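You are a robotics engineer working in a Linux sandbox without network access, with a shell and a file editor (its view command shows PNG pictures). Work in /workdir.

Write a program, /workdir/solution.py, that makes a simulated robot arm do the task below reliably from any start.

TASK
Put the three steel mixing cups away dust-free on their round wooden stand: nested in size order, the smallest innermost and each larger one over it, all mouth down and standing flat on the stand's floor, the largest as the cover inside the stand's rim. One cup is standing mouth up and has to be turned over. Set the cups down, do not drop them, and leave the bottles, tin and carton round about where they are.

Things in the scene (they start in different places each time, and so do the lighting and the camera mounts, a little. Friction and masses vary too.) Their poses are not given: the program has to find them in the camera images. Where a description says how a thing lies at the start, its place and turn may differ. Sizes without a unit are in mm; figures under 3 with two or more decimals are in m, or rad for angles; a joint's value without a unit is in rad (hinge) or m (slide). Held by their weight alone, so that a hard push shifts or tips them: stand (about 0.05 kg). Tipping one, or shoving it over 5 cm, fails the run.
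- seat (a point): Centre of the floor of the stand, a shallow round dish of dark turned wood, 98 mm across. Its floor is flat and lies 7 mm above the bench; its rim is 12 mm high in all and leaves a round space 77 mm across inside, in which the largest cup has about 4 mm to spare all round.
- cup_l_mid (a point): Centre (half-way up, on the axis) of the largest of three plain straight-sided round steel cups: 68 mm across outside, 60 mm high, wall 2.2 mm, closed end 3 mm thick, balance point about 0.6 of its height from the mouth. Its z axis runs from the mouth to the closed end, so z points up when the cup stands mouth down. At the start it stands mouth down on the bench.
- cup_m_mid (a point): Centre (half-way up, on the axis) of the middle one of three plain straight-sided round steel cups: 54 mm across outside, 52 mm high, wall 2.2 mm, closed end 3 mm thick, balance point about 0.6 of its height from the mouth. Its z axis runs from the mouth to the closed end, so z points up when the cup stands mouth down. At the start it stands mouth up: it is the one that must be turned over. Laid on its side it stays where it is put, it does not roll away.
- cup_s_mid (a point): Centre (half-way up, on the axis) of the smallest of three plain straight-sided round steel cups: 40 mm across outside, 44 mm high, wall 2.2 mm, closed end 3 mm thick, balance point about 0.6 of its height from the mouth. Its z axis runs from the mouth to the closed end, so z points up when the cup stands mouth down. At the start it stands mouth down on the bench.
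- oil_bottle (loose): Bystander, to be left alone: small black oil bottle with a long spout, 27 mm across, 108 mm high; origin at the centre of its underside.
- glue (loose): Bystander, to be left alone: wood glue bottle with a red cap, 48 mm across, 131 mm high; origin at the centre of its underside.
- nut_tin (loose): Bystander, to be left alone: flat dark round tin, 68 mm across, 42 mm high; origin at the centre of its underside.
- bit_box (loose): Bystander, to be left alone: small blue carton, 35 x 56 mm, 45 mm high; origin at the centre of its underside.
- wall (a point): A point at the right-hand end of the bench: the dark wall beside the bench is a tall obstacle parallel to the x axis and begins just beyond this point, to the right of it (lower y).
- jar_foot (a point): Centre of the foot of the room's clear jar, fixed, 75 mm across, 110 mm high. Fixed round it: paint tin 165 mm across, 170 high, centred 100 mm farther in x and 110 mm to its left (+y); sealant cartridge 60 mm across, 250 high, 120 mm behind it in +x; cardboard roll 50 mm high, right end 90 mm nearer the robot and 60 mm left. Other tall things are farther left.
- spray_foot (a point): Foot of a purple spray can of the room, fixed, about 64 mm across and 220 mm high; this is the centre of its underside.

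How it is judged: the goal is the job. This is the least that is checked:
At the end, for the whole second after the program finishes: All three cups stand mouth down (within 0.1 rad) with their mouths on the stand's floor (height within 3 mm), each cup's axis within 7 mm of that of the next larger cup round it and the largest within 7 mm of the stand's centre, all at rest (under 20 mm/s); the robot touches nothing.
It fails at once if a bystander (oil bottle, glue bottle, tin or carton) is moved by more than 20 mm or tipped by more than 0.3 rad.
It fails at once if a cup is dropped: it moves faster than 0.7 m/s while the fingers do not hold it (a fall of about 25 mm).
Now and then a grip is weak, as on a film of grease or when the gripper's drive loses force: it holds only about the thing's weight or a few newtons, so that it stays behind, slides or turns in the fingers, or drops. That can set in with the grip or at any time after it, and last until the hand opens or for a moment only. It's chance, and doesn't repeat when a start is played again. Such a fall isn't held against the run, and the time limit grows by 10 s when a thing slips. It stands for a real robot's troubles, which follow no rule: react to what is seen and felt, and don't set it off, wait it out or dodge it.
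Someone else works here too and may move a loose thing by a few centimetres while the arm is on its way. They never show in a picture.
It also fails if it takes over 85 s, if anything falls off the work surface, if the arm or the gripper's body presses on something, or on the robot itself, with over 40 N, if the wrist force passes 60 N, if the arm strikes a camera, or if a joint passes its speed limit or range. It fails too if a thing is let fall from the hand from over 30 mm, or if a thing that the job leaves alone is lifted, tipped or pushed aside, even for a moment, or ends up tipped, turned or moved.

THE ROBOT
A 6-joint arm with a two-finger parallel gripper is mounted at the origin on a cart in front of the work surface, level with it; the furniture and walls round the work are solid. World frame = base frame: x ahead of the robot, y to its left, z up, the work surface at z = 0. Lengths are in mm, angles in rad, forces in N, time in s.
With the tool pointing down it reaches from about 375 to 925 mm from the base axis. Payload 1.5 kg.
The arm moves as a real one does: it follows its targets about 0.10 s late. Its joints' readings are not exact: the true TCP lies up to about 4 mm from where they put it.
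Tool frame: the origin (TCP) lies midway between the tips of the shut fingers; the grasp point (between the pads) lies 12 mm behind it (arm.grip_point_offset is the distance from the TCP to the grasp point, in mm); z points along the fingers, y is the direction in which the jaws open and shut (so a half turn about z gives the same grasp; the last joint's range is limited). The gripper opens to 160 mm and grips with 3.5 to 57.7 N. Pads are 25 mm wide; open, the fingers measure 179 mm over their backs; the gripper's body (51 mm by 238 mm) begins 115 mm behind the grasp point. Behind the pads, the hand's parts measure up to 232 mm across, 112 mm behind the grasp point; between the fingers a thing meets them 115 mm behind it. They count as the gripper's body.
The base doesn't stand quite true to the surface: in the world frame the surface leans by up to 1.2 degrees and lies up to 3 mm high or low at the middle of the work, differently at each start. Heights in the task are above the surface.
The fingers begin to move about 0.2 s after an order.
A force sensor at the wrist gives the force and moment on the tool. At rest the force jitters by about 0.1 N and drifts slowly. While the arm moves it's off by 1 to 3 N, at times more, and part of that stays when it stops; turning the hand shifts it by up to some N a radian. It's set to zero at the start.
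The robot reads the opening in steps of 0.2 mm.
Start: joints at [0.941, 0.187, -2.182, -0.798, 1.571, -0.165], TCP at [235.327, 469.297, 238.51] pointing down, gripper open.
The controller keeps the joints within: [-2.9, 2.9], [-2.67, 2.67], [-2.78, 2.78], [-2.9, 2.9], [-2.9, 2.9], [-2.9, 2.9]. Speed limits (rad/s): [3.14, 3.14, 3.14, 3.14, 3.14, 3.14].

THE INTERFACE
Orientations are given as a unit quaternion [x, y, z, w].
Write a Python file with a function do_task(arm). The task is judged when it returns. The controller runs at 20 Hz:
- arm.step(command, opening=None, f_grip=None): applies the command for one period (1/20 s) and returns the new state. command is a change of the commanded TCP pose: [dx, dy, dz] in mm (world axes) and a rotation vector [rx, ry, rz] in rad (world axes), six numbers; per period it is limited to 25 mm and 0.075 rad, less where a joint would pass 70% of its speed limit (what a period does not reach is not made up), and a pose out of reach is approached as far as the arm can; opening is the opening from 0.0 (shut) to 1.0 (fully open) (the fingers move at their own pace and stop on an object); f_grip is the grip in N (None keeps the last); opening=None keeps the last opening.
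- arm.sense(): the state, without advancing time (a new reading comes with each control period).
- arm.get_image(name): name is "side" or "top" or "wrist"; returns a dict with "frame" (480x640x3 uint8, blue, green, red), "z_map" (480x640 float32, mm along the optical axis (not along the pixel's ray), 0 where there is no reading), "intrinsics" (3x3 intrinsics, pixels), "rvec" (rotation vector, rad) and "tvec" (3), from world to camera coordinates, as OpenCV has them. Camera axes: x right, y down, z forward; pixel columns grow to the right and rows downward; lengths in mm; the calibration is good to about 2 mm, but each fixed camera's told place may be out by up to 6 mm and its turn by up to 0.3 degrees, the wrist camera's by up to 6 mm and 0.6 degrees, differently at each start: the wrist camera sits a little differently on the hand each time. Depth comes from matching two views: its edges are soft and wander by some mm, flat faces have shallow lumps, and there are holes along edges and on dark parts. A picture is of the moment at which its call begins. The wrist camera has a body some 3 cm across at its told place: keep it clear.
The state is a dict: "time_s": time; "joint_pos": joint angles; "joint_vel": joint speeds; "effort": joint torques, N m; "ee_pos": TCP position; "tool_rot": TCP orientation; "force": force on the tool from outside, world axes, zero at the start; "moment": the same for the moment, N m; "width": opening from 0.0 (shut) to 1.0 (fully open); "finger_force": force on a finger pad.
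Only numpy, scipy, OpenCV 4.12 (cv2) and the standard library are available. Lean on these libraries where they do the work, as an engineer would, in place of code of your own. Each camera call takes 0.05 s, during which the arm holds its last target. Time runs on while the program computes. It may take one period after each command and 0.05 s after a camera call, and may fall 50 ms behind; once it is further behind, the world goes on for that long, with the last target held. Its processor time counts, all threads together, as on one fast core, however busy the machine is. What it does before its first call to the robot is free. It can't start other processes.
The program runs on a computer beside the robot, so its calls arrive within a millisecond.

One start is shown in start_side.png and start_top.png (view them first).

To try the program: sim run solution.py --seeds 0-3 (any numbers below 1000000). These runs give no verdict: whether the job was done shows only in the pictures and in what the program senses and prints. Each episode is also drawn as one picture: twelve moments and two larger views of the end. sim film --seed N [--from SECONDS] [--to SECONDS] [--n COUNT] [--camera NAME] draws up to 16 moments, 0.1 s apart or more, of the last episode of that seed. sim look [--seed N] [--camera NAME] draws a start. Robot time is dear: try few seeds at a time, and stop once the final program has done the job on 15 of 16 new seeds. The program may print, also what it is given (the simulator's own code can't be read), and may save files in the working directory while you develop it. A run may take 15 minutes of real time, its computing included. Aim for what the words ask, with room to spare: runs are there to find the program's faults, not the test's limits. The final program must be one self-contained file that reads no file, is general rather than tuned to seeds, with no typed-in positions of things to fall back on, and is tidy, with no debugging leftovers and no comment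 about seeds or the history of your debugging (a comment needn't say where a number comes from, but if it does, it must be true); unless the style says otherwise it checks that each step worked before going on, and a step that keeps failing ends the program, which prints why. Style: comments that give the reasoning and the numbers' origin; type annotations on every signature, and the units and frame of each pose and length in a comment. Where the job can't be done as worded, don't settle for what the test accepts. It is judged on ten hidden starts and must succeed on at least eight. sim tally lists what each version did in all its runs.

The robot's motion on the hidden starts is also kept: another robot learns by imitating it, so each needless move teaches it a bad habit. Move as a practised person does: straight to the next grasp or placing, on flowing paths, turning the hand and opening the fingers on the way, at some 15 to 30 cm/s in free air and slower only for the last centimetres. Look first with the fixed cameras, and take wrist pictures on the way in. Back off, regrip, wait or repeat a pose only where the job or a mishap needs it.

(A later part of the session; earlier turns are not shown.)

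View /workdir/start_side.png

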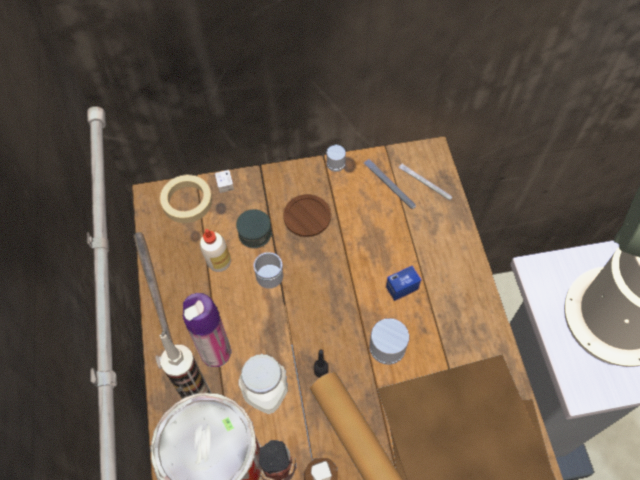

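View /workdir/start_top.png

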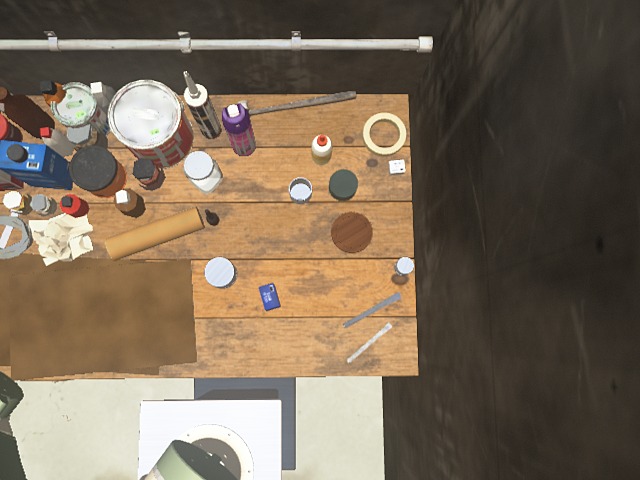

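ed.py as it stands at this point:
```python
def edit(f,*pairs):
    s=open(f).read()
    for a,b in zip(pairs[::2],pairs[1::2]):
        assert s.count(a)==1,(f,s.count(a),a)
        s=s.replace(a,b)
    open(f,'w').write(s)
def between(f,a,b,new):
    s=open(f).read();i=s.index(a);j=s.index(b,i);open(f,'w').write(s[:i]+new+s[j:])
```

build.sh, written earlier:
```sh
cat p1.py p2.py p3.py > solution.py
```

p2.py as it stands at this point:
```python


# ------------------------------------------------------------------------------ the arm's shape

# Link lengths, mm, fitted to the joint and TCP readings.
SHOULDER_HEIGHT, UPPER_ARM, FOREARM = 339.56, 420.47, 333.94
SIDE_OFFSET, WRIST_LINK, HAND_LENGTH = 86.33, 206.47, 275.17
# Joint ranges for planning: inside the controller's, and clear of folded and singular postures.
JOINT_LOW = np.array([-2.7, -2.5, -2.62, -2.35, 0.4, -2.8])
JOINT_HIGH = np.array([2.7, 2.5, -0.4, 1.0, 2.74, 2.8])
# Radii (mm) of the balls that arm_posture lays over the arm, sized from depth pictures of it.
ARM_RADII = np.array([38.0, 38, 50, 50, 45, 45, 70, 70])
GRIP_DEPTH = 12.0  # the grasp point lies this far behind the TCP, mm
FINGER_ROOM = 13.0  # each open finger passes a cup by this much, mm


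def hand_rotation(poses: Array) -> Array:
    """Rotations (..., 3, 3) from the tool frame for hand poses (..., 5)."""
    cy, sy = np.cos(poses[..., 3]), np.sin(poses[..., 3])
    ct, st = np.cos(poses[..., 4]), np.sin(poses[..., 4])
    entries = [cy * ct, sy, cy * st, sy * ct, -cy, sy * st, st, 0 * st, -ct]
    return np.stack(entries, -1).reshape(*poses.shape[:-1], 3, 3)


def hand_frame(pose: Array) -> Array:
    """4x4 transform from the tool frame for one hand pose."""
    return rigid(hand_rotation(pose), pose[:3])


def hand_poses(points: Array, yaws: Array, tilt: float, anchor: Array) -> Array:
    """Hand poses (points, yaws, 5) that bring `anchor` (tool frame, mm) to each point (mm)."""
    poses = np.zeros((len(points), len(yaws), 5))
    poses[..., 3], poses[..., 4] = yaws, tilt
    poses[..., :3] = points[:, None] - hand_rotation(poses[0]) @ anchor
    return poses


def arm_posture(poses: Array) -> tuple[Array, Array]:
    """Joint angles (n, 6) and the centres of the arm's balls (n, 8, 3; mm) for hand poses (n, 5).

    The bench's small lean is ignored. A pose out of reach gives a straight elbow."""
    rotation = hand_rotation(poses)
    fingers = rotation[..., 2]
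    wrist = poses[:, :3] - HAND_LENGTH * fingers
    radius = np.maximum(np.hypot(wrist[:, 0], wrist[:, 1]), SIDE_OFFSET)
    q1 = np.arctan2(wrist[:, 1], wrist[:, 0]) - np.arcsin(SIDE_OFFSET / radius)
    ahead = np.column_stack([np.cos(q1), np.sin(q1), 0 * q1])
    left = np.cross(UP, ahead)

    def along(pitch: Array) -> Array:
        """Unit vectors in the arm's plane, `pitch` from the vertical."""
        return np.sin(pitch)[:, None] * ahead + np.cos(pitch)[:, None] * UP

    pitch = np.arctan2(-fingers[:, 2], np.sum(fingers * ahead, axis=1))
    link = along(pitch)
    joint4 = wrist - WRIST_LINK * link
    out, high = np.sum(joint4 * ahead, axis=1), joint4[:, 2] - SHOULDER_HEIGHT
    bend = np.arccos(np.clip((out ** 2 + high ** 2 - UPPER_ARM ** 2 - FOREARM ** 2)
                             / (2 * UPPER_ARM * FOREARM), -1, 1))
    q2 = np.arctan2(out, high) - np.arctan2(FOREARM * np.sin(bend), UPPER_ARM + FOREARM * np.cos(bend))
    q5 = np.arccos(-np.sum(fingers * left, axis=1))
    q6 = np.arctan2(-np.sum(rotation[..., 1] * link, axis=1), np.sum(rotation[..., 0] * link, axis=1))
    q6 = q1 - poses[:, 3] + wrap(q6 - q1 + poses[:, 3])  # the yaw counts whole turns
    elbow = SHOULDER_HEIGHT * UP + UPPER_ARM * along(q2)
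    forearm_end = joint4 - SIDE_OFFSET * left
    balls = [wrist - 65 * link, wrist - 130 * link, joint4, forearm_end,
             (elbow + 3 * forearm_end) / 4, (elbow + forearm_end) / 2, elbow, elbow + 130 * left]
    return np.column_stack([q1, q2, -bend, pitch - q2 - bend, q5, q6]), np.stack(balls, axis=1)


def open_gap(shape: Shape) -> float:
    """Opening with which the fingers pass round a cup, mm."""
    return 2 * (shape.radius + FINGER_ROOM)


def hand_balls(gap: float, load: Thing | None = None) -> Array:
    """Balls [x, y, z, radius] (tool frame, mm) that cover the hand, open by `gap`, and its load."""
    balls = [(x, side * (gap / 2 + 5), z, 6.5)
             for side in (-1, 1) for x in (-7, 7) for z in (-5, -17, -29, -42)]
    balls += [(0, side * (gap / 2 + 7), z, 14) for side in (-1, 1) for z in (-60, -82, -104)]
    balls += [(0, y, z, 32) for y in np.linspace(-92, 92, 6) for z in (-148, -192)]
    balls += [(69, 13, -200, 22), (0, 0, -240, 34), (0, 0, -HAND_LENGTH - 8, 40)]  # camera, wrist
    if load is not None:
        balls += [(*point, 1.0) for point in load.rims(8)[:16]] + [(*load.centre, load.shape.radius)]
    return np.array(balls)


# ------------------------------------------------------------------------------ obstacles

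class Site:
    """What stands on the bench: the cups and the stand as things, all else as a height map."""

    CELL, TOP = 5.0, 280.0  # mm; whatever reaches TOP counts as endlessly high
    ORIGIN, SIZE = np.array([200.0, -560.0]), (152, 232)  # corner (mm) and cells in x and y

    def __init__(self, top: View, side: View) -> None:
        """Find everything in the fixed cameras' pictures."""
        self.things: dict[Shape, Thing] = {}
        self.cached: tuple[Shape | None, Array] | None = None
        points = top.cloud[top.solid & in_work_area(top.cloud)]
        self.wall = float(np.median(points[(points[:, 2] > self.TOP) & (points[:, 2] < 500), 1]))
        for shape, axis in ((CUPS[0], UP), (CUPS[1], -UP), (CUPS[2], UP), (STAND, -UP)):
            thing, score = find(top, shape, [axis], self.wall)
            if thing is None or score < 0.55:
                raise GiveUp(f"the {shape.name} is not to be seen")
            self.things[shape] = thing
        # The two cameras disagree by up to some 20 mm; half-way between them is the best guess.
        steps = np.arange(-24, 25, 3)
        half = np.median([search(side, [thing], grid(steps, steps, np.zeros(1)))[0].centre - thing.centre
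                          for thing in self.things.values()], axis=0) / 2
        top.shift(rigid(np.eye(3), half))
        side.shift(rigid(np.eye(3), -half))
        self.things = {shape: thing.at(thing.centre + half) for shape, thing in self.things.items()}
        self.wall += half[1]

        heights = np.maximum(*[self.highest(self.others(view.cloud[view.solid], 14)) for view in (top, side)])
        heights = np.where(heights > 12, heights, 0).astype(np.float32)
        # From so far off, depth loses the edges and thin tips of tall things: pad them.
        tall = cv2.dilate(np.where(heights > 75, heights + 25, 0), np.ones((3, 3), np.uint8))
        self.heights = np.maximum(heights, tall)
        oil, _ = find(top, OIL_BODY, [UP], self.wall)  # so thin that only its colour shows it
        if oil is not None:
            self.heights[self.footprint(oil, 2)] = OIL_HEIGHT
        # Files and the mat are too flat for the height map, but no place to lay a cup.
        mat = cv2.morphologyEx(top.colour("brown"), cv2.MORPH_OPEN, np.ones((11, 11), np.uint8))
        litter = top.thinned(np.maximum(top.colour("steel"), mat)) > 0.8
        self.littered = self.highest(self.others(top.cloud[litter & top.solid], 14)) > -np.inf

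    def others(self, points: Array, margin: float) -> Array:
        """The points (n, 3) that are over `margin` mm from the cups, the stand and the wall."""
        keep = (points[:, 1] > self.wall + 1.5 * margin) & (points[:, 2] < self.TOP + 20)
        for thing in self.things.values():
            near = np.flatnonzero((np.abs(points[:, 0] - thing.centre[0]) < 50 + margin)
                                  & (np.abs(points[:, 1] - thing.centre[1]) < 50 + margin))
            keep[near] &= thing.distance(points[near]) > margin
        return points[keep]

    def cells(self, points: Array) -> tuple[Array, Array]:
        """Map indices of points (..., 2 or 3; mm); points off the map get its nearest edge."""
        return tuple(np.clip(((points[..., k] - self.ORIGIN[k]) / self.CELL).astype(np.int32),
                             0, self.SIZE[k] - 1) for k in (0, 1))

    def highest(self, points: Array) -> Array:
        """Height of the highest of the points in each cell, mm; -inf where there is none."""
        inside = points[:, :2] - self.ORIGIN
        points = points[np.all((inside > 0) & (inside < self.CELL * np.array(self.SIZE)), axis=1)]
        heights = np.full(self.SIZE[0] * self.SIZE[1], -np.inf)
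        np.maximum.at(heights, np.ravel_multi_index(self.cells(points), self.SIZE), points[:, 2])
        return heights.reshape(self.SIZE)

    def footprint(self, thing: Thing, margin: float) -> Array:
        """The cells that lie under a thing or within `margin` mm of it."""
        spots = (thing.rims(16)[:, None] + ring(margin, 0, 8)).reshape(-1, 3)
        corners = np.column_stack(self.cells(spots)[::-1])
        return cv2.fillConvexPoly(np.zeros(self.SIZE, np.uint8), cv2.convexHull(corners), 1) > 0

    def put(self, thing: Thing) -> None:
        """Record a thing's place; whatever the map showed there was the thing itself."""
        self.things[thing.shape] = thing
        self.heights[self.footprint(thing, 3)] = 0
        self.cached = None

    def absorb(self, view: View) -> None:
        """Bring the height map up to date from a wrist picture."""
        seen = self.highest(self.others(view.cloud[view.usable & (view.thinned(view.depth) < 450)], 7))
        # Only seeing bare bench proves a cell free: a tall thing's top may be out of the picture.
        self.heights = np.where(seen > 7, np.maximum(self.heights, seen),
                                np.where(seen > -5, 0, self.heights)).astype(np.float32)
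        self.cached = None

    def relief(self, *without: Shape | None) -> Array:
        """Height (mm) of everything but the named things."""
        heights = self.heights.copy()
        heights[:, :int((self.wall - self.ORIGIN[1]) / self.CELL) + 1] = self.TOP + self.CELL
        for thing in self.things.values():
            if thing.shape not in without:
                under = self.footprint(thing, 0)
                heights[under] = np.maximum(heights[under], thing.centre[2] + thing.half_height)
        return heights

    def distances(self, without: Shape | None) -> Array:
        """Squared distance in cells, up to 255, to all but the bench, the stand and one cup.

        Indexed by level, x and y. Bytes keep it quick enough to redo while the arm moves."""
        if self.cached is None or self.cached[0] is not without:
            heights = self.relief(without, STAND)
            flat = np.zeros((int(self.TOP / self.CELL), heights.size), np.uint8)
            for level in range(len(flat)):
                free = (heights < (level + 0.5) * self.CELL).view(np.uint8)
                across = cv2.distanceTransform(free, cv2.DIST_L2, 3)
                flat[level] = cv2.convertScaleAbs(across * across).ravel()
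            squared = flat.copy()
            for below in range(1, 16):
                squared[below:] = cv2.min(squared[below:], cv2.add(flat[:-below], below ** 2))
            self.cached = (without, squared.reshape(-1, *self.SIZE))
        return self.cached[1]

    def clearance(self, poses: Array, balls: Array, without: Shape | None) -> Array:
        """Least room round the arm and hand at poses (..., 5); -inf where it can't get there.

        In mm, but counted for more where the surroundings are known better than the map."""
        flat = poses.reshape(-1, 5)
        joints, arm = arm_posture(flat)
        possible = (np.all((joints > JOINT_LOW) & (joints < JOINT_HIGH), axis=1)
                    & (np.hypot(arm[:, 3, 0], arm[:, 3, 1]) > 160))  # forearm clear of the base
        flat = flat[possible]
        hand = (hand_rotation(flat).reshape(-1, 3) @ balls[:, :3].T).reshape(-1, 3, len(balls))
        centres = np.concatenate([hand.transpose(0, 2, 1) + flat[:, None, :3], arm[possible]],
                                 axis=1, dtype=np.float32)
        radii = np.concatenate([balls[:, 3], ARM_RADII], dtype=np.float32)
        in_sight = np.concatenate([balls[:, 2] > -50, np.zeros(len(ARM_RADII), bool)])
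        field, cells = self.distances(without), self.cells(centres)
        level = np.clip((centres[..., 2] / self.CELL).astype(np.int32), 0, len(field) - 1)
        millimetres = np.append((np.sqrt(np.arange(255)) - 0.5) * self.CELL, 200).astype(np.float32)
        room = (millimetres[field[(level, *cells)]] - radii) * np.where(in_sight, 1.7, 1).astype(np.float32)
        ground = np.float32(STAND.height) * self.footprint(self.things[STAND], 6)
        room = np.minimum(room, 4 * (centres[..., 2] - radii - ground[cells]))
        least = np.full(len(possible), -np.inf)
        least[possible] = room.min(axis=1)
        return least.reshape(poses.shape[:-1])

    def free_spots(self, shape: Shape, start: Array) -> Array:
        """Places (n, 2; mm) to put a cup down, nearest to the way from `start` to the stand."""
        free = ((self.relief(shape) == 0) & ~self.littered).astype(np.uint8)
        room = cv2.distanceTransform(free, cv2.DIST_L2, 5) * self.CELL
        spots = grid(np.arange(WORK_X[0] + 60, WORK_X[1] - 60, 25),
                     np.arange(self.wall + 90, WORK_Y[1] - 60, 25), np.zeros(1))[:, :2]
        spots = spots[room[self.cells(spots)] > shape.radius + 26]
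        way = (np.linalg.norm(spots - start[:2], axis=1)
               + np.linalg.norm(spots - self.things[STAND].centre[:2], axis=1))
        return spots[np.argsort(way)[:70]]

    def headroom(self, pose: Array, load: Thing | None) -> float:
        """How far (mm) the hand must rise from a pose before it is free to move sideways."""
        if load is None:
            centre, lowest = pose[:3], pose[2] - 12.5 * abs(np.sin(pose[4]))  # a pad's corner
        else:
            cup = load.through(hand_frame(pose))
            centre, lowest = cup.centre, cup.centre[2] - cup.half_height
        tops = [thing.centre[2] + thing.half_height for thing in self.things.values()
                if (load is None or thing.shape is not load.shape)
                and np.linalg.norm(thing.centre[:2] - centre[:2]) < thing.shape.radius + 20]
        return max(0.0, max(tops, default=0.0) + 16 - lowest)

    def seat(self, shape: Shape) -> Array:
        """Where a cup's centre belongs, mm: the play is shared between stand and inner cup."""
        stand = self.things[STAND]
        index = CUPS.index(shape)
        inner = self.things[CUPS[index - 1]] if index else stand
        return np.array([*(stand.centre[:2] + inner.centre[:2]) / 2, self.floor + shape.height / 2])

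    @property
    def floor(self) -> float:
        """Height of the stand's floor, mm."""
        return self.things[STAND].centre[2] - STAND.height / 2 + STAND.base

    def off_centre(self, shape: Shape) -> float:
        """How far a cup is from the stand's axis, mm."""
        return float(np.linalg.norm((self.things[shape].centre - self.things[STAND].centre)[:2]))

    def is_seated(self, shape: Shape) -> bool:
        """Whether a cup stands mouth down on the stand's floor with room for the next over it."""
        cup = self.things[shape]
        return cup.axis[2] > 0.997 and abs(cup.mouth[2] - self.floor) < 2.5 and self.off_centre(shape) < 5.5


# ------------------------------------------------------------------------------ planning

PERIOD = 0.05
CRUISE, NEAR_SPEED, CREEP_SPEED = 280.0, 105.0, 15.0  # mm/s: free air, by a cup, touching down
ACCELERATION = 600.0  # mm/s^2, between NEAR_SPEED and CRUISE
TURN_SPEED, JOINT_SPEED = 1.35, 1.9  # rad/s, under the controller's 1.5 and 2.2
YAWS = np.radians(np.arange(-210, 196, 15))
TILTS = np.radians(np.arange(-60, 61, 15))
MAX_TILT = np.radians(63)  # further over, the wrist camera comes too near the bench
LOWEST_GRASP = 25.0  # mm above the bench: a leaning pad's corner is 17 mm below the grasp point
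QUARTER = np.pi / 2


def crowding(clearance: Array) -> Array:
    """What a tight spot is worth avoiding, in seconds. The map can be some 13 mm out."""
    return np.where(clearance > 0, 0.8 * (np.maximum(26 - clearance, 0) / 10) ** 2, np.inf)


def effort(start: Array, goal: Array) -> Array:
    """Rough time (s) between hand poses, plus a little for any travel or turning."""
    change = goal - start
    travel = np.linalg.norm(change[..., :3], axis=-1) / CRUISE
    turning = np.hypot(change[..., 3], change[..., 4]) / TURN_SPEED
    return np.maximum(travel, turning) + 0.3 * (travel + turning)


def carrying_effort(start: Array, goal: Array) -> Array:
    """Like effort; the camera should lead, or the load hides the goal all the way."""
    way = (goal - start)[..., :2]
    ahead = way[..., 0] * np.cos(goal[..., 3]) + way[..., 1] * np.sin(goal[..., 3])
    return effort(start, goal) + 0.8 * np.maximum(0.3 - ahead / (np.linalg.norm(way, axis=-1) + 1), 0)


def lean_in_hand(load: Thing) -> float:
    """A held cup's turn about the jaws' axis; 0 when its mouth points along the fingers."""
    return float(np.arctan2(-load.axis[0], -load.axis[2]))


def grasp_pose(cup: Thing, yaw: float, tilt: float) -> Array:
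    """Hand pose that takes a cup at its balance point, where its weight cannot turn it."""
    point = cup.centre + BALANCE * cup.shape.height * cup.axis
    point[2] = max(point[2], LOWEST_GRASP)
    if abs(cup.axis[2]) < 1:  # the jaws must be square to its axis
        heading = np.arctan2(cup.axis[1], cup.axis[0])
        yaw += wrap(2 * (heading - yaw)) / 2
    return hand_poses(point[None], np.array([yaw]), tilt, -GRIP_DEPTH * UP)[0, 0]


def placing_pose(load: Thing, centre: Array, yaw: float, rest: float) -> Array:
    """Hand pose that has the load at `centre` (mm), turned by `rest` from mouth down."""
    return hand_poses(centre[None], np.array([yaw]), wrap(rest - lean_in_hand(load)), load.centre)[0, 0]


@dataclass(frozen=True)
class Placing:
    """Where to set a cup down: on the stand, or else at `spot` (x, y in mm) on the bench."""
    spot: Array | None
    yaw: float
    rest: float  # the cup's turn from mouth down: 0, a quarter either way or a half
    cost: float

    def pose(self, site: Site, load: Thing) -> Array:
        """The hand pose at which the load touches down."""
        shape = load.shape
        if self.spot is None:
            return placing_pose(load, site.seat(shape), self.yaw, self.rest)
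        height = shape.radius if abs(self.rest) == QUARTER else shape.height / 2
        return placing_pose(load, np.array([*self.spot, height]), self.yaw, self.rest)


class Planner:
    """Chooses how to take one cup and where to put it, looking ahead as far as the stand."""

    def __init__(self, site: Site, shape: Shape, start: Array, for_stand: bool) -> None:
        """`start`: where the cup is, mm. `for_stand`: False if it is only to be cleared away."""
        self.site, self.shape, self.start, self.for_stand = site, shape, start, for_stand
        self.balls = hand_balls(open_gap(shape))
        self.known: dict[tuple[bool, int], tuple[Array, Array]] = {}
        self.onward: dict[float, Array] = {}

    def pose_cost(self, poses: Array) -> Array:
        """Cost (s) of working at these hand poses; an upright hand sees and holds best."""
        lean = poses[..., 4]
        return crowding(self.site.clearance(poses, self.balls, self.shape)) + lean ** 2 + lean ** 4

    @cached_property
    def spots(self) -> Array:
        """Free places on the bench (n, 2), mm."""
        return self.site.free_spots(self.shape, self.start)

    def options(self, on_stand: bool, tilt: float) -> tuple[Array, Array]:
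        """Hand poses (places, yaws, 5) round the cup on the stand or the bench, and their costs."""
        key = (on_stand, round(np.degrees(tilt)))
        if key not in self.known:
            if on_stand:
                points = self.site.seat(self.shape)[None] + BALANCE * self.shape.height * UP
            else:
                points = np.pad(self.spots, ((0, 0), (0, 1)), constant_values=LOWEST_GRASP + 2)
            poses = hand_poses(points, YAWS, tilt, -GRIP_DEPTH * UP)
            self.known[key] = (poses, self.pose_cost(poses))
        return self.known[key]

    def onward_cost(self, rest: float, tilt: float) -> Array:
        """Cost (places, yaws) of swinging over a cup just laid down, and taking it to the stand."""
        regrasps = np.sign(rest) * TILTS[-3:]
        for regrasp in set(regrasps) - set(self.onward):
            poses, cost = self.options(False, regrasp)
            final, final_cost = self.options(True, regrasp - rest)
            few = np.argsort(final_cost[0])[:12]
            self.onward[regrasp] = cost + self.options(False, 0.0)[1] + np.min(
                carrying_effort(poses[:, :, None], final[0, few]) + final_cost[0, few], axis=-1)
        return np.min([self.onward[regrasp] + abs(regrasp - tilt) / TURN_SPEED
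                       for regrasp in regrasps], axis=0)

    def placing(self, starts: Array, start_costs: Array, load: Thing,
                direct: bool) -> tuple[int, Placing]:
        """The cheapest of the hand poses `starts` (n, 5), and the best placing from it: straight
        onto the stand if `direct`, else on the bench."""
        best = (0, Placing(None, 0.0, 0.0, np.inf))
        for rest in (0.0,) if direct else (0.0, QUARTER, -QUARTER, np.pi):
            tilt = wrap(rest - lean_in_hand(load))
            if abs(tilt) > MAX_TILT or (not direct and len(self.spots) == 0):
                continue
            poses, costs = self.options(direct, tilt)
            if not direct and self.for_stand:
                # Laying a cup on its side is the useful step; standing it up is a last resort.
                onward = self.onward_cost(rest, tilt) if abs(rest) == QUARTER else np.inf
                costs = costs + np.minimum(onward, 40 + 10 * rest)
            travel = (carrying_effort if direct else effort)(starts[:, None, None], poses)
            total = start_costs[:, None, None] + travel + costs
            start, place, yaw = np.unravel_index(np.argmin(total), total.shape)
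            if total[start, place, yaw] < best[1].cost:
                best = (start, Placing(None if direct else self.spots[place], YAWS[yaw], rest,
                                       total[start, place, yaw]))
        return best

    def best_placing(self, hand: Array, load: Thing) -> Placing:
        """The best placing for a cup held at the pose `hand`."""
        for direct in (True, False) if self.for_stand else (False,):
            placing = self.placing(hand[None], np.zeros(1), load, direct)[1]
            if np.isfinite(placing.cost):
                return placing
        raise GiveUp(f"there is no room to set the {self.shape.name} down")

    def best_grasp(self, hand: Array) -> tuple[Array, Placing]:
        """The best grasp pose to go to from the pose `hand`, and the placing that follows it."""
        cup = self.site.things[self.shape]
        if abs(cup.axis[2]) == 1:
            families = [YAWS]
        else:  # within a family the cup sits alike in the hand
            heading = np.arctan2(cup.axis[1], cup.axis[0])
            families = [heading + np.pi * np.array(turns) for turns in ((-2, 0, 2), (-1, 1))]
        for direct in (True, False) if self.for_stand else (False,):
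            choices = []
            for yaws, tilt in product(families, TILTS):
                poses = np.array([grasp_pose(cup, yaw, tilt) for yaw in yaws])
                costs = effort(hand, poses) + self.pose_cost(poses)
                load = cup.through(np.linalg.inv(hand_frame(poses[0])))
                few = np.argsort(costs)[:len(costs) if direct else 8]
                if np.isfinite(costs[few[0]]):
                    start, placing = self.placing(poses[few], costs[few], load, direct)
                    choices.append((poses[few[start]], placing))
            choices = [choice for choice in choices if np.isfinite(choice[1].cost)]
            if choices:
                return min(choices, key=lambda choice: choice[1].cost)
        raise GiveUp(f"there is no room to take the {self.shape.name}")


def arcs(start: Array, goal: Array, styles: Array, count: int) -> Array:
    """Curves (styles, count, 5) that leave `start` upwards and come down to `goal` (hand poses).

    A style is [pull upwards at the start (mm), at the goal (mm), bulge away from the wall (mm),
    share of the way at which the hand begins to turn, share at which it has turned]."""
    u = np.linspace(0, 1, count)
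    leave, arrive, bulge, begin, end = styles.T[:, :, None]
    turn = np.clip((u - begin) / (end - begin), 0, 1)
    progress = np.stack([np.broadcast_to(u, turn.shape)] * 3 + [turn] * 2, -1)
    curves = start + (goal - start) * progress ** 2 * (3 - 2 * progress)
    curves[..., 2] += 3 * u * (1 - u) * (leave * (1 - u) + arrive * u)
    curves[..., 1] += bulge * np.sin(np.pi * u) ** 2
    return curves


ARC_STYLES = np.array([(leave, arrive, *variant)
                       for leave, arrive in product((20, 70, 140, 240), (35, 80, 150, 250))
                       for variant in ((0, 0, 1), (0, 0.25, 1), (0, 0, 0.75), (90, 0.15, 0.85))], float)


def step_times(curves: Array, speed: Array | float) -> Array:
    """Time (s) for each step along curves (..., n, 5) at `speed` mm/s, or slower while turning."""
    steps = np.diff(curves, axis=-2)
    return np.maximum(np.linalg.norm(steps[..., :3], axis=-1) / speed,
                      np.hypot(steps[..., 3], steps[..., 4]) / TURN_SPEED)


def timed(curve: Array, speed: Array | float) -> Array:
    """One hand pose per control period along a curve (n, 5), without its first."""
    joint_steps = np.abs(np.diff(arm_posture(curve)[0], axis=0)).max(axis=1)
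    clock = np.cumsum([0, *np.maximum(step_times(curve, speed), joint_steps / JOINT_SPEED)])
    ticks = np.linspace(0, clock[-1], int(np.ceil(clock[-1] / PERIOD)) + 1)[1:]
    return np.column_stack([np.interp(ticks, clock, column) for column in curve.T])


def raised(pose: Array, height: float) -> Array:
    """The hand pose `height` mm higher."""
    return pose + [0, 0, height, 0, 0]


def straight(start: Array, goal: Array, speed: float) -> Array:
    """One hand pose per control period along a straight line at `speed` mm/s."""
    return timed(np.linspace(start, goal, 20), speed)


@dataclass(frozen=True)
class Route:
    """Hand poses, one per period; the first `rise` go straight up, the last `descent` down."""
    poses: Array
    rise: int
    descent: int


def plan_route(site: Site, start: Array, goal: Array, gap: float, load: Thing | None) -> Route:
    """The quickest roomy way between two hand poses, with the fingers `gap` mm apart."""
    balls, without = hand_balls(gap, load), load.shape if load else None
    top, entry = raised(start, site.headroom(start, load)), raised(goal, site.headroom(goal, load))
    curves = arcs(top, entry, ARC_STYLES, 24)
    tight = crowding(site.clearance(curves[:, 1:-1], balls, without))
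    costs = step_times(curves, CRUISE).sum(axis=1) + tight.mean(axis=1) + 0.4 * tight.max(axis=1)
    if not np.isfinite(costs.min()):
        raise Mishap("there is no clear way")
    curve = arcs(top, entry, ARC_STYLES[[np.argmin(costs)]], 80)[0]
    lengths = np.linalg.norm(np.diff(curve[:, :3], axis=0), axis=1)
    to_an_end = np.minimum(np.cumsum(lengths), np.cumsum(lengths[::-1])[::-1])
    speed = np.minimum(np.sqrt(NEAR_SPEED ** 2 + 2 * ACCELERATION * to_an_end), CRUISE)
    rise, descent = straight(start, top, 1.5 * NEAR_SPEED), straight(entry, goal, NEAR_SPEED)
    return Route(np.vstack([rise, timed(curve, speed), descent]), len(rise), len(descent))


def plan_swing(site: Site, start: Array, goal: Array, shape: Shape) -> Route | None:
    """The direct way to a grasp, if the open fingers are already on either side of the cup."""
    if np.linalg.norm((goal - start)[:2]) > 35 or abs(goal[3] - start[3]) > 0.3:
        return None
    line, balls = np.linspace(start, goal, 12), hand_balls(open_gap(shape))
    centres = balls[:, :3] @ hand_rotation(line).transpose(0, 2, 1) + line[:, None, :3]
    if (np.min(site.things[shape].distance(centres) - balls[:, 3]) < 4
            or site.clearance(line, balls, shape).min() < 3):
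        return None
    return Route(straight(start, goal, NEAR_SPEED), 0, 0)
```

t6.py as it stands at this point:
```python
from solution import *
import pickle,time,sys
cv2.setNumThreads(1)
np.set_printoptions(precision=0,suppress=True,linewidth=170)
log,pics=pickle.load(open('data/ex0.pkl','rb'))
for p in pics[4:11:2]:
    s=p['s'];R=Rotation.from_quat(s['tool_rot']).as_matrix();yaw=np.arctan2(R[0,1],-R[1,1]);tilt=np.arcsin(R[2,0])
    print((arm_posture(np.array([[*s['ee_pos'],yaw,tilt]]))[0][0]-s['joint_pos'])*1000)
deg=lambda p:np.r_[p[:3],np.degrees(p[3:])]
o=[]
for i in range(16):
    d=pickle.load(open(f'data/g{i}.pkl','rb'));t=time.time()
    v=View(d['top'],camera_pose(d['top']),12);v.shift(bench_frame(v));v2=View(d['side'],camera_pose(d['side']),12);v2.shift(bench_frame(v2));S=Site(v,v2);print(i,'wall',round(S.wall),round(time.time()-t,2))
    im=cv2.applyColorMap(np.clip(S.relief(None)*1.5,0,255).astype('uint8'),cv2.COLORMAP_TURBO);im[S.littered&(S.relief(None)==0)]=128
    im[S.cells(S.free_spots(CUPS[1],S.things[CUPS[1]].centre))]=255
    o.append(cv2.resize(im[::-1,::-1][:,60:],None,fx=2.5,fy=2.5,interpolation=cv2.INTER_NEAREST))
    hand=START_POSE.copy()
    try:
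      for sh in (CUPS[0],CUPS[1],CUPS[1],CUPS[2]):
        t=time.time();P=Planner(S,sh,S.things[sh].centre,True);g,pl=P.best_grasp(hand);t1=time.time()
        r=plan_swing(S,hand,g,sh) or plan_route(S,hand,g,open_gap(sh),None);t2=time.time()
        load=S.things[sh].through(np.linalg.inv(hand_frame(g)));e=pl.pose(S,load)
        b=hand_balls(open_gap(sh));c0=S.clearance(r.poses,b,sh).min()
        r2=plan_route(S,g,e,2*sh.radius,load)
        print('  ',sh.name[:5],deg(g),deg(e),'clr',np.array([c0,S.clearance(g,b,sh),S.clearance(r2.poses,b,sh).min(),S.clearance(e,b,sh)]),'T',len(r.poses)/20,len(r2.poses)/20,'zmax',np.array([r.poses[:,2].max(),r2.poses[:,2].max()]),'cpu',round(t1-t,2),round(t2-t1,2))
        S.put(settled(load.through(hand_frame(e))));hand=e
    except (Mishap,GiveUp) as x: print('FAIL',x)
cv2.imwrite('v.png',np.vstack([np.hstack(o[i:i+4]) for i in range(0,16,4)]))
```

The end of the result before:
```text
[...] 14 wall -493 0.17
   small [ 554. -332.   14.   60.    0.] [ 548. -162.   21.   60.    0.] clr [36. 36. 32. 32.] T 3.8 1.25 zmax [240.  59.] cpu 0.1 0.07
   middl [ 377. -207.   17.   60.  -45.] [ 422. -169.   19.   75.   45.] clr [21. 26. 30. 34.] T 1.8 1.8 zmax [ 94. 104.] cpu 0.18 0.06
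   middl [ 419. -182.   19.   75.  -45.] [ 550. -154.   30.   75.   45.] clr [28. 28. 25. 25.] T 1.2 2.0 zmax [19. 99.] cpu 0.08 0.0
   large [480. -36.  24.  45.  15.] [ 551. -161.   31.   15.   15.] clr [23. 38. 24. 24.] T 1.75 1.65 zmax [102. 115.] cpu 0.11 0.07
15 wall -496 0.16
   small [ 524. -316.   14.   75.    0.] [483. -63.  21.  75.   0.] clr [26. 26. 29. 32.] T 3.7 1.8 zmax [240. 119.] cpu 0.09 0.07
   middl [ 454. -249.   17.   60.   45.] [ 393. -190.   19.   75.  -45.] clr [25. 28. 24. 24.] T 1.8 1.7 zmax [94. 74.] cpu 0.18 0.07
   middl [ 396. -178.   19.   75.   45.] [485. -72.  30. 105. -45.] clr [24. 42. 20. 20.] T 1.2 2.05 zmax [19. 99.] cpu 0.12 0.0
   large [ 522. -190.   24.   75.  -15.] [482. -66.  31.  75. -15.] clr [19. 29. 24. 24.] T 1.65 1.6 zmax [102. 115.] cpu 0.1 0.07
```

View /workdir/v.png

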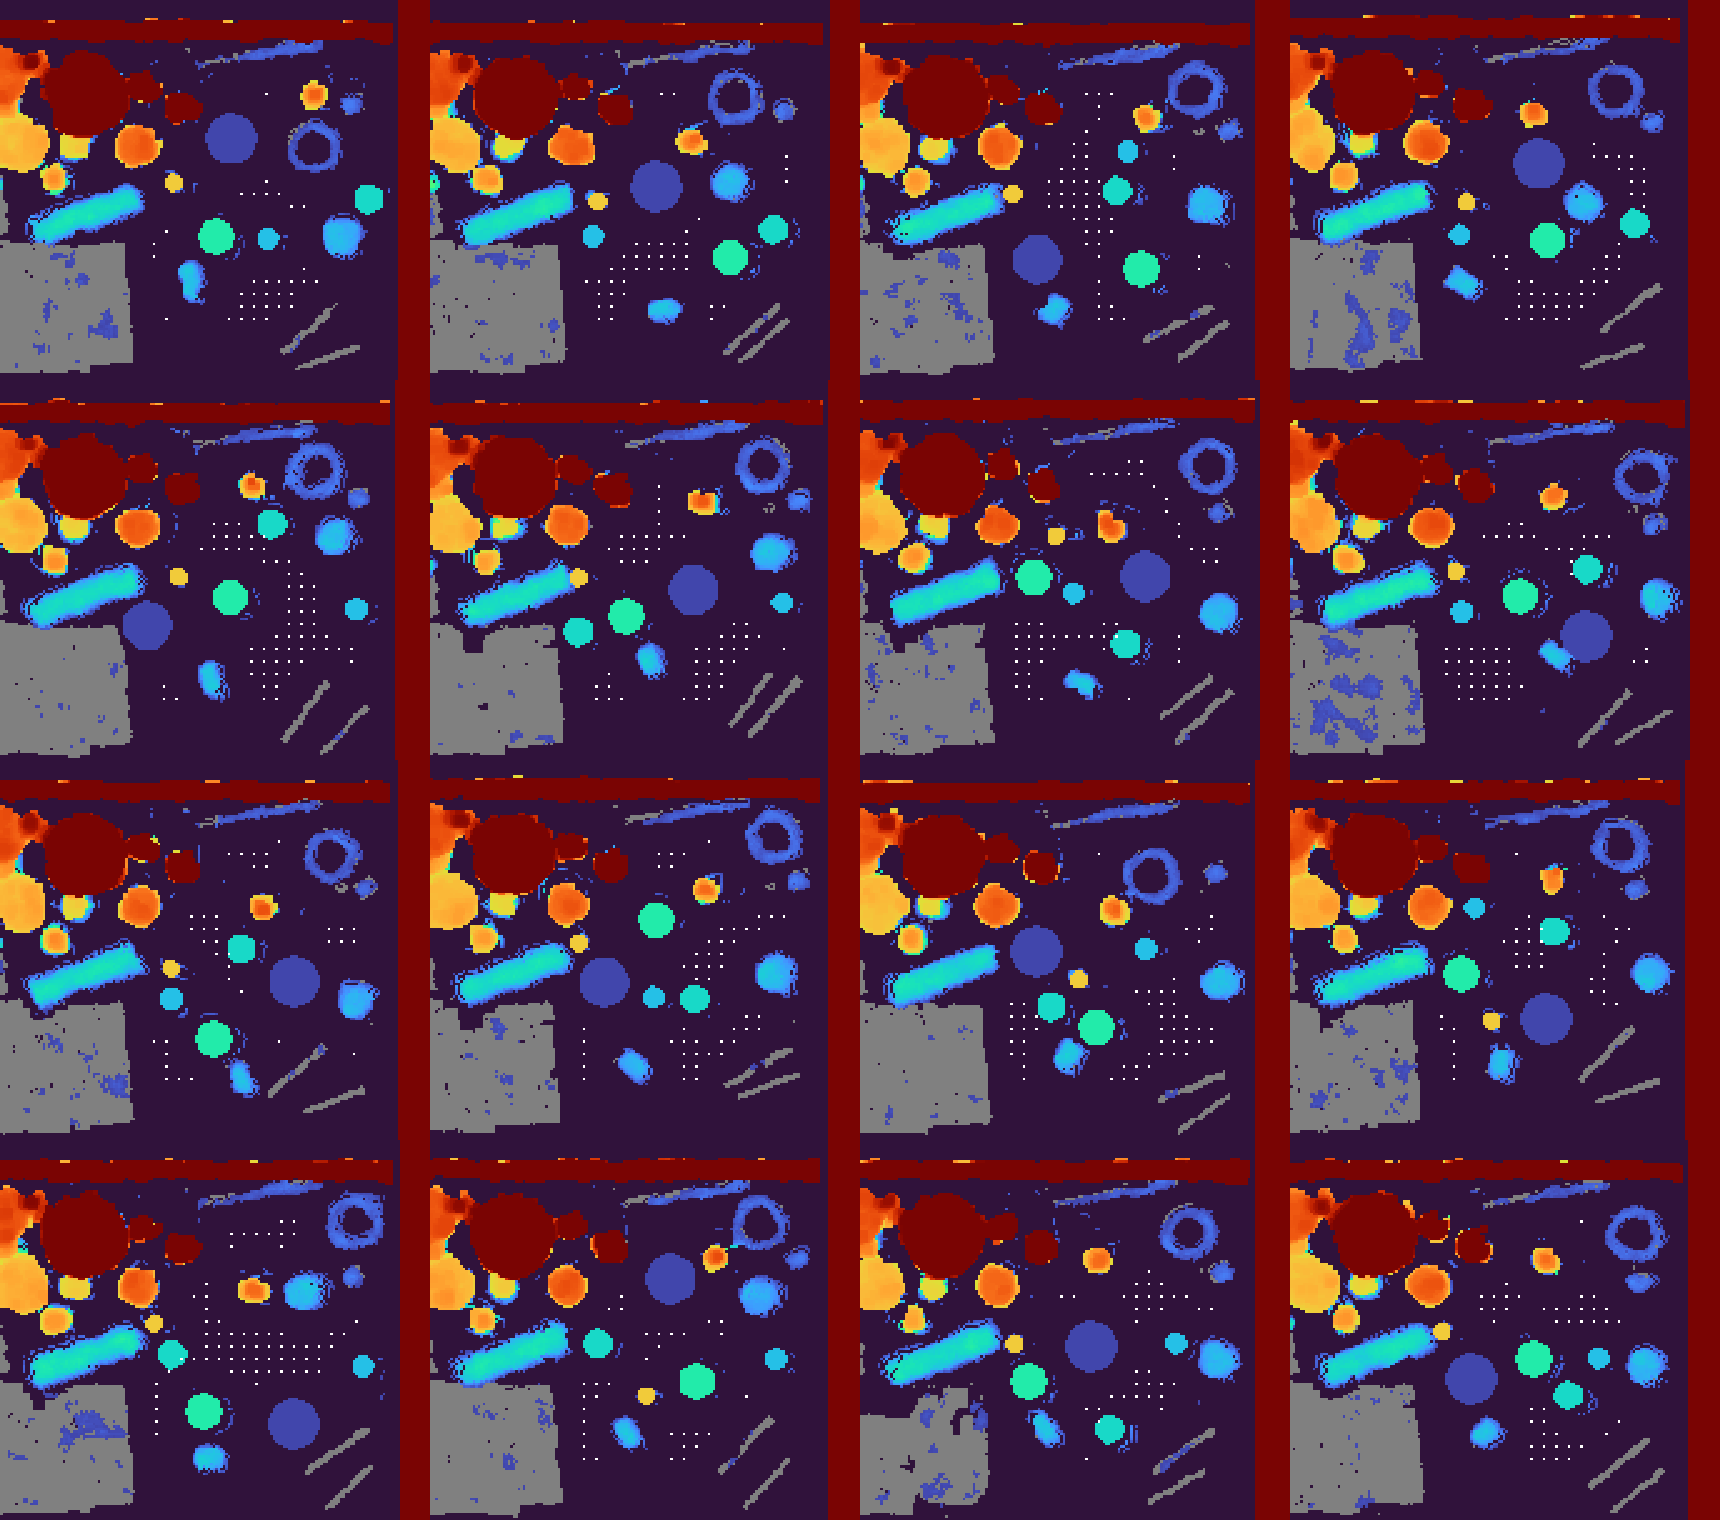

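```bash
cd /workdir; python3 - <<'E'
from ed import *
between('p2.py','        heights = np.maximum(*[self.highest','        oil, _ =','''        above, aslant = (self.highest(self.others(view.cloud[view.solid], 14)).astype(np.float32)
                         for view in (top, side))
        # From so far off, depth loses the edges and thin tips of tall things: pad them.
        tall = np.maximum(above, aslant)
        tall = cv2.dilate(np.where(tall > 75, tall + 25, 0), np.ones((3, 3), np.uint8))
        self.heights = np.maximum(np.where(above > 12, above, 0), tall)
''')
edit('t6.py',"except (Mishap,GiveUp) as x: print('FAIL',x)","""except (Mishap,GiveUp) as x:
        print('FAIL',x,deg(hand),deg(g));tb=sys.exc_info()[2]
        while tb.tb_next: tb=tb.tb_next
        L=tb.tb_frame.f_locals
        if 'curves' in L:
          for k in(0,63):
            c=L['curves'][k];q,a=arm_posture(c);print(S.clearance(c,L['balls'],L['without']),q.min(0)*100,q.max(0)*100,np.hypot(a[:,3,0],a[:,3,1]).min())""")
E
sh build.sh;OMP_NUM_THREADS=1 python3 t6.py | grep -A4 FAIL
```

```text
FAIL there is no clear way [235. 469. 239.  63.   0.] [ 485. -233.   15.   60.   15.]
[130. 130. 130. 130. 130. 130. 130. 130. 130. -inf -inf -inf -inf -inf -inf -inf  96.  78.  62.  65.  54.  45.  40.  36.] [ -74.    3. -277. -150.  157. -180.] [  94.   67. -218.  -80.  183.  -17.] 137.33110461813433
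[130. 130. 130. 130. 130. 130. 130. 130. 130. 130. 130. 130. 130. -inf 130. 130. 130. 130. 130. 130. 130. 130.  81.  36.] [ -74.  -31. -247. -132.  157. -180.] [  94.   67. -206.  -44.  183.  -17.] 158.96610440699382
1 wall -501 0.35
   small [488. -26.  14.  15.   0.] [ 586. -152.   21.   15.    0.] clr [35. 35. 26. 26.] T 2.75 1.65 zmax [240. 149.] cpu 0.09 0.07
--
FAIL there is no clear way [577. -54.  21.  30.   0.] [464. -91.  17.  75. -45.]
[ 24.  28.  28.  20.  20.  13. -10. -29. -42. -42. -33. -33. -33. -22.  -6.  13.  32.  50. -inf -inf -inf -inf  32.  32.] [-129.   69. -263. -228.   82. -154.] [   2.  122. -229. -129.  236. -118.] 182.68106736192016
[ 24.  39.  39.  45.  76. 101. 124. 130. 130. 130. 130. 130. 130. 130. -inf -inf -inf -inf -inf -inf -inf -inf -inf  32.] [-129.    4. -283. -228.   82. -154.] [   3.  122. -228.  -76.  236. -115.] 140.5483636262958
11 wall -493 0.33
   small [ 667.  -68.   15. -135.  -15.] [ 445. -211.   22. -135.  -15.] clr [14. 18. 18. 25.] T 3.4 1.55 zmax [243.  60.] cpu 0.1 0.08
```

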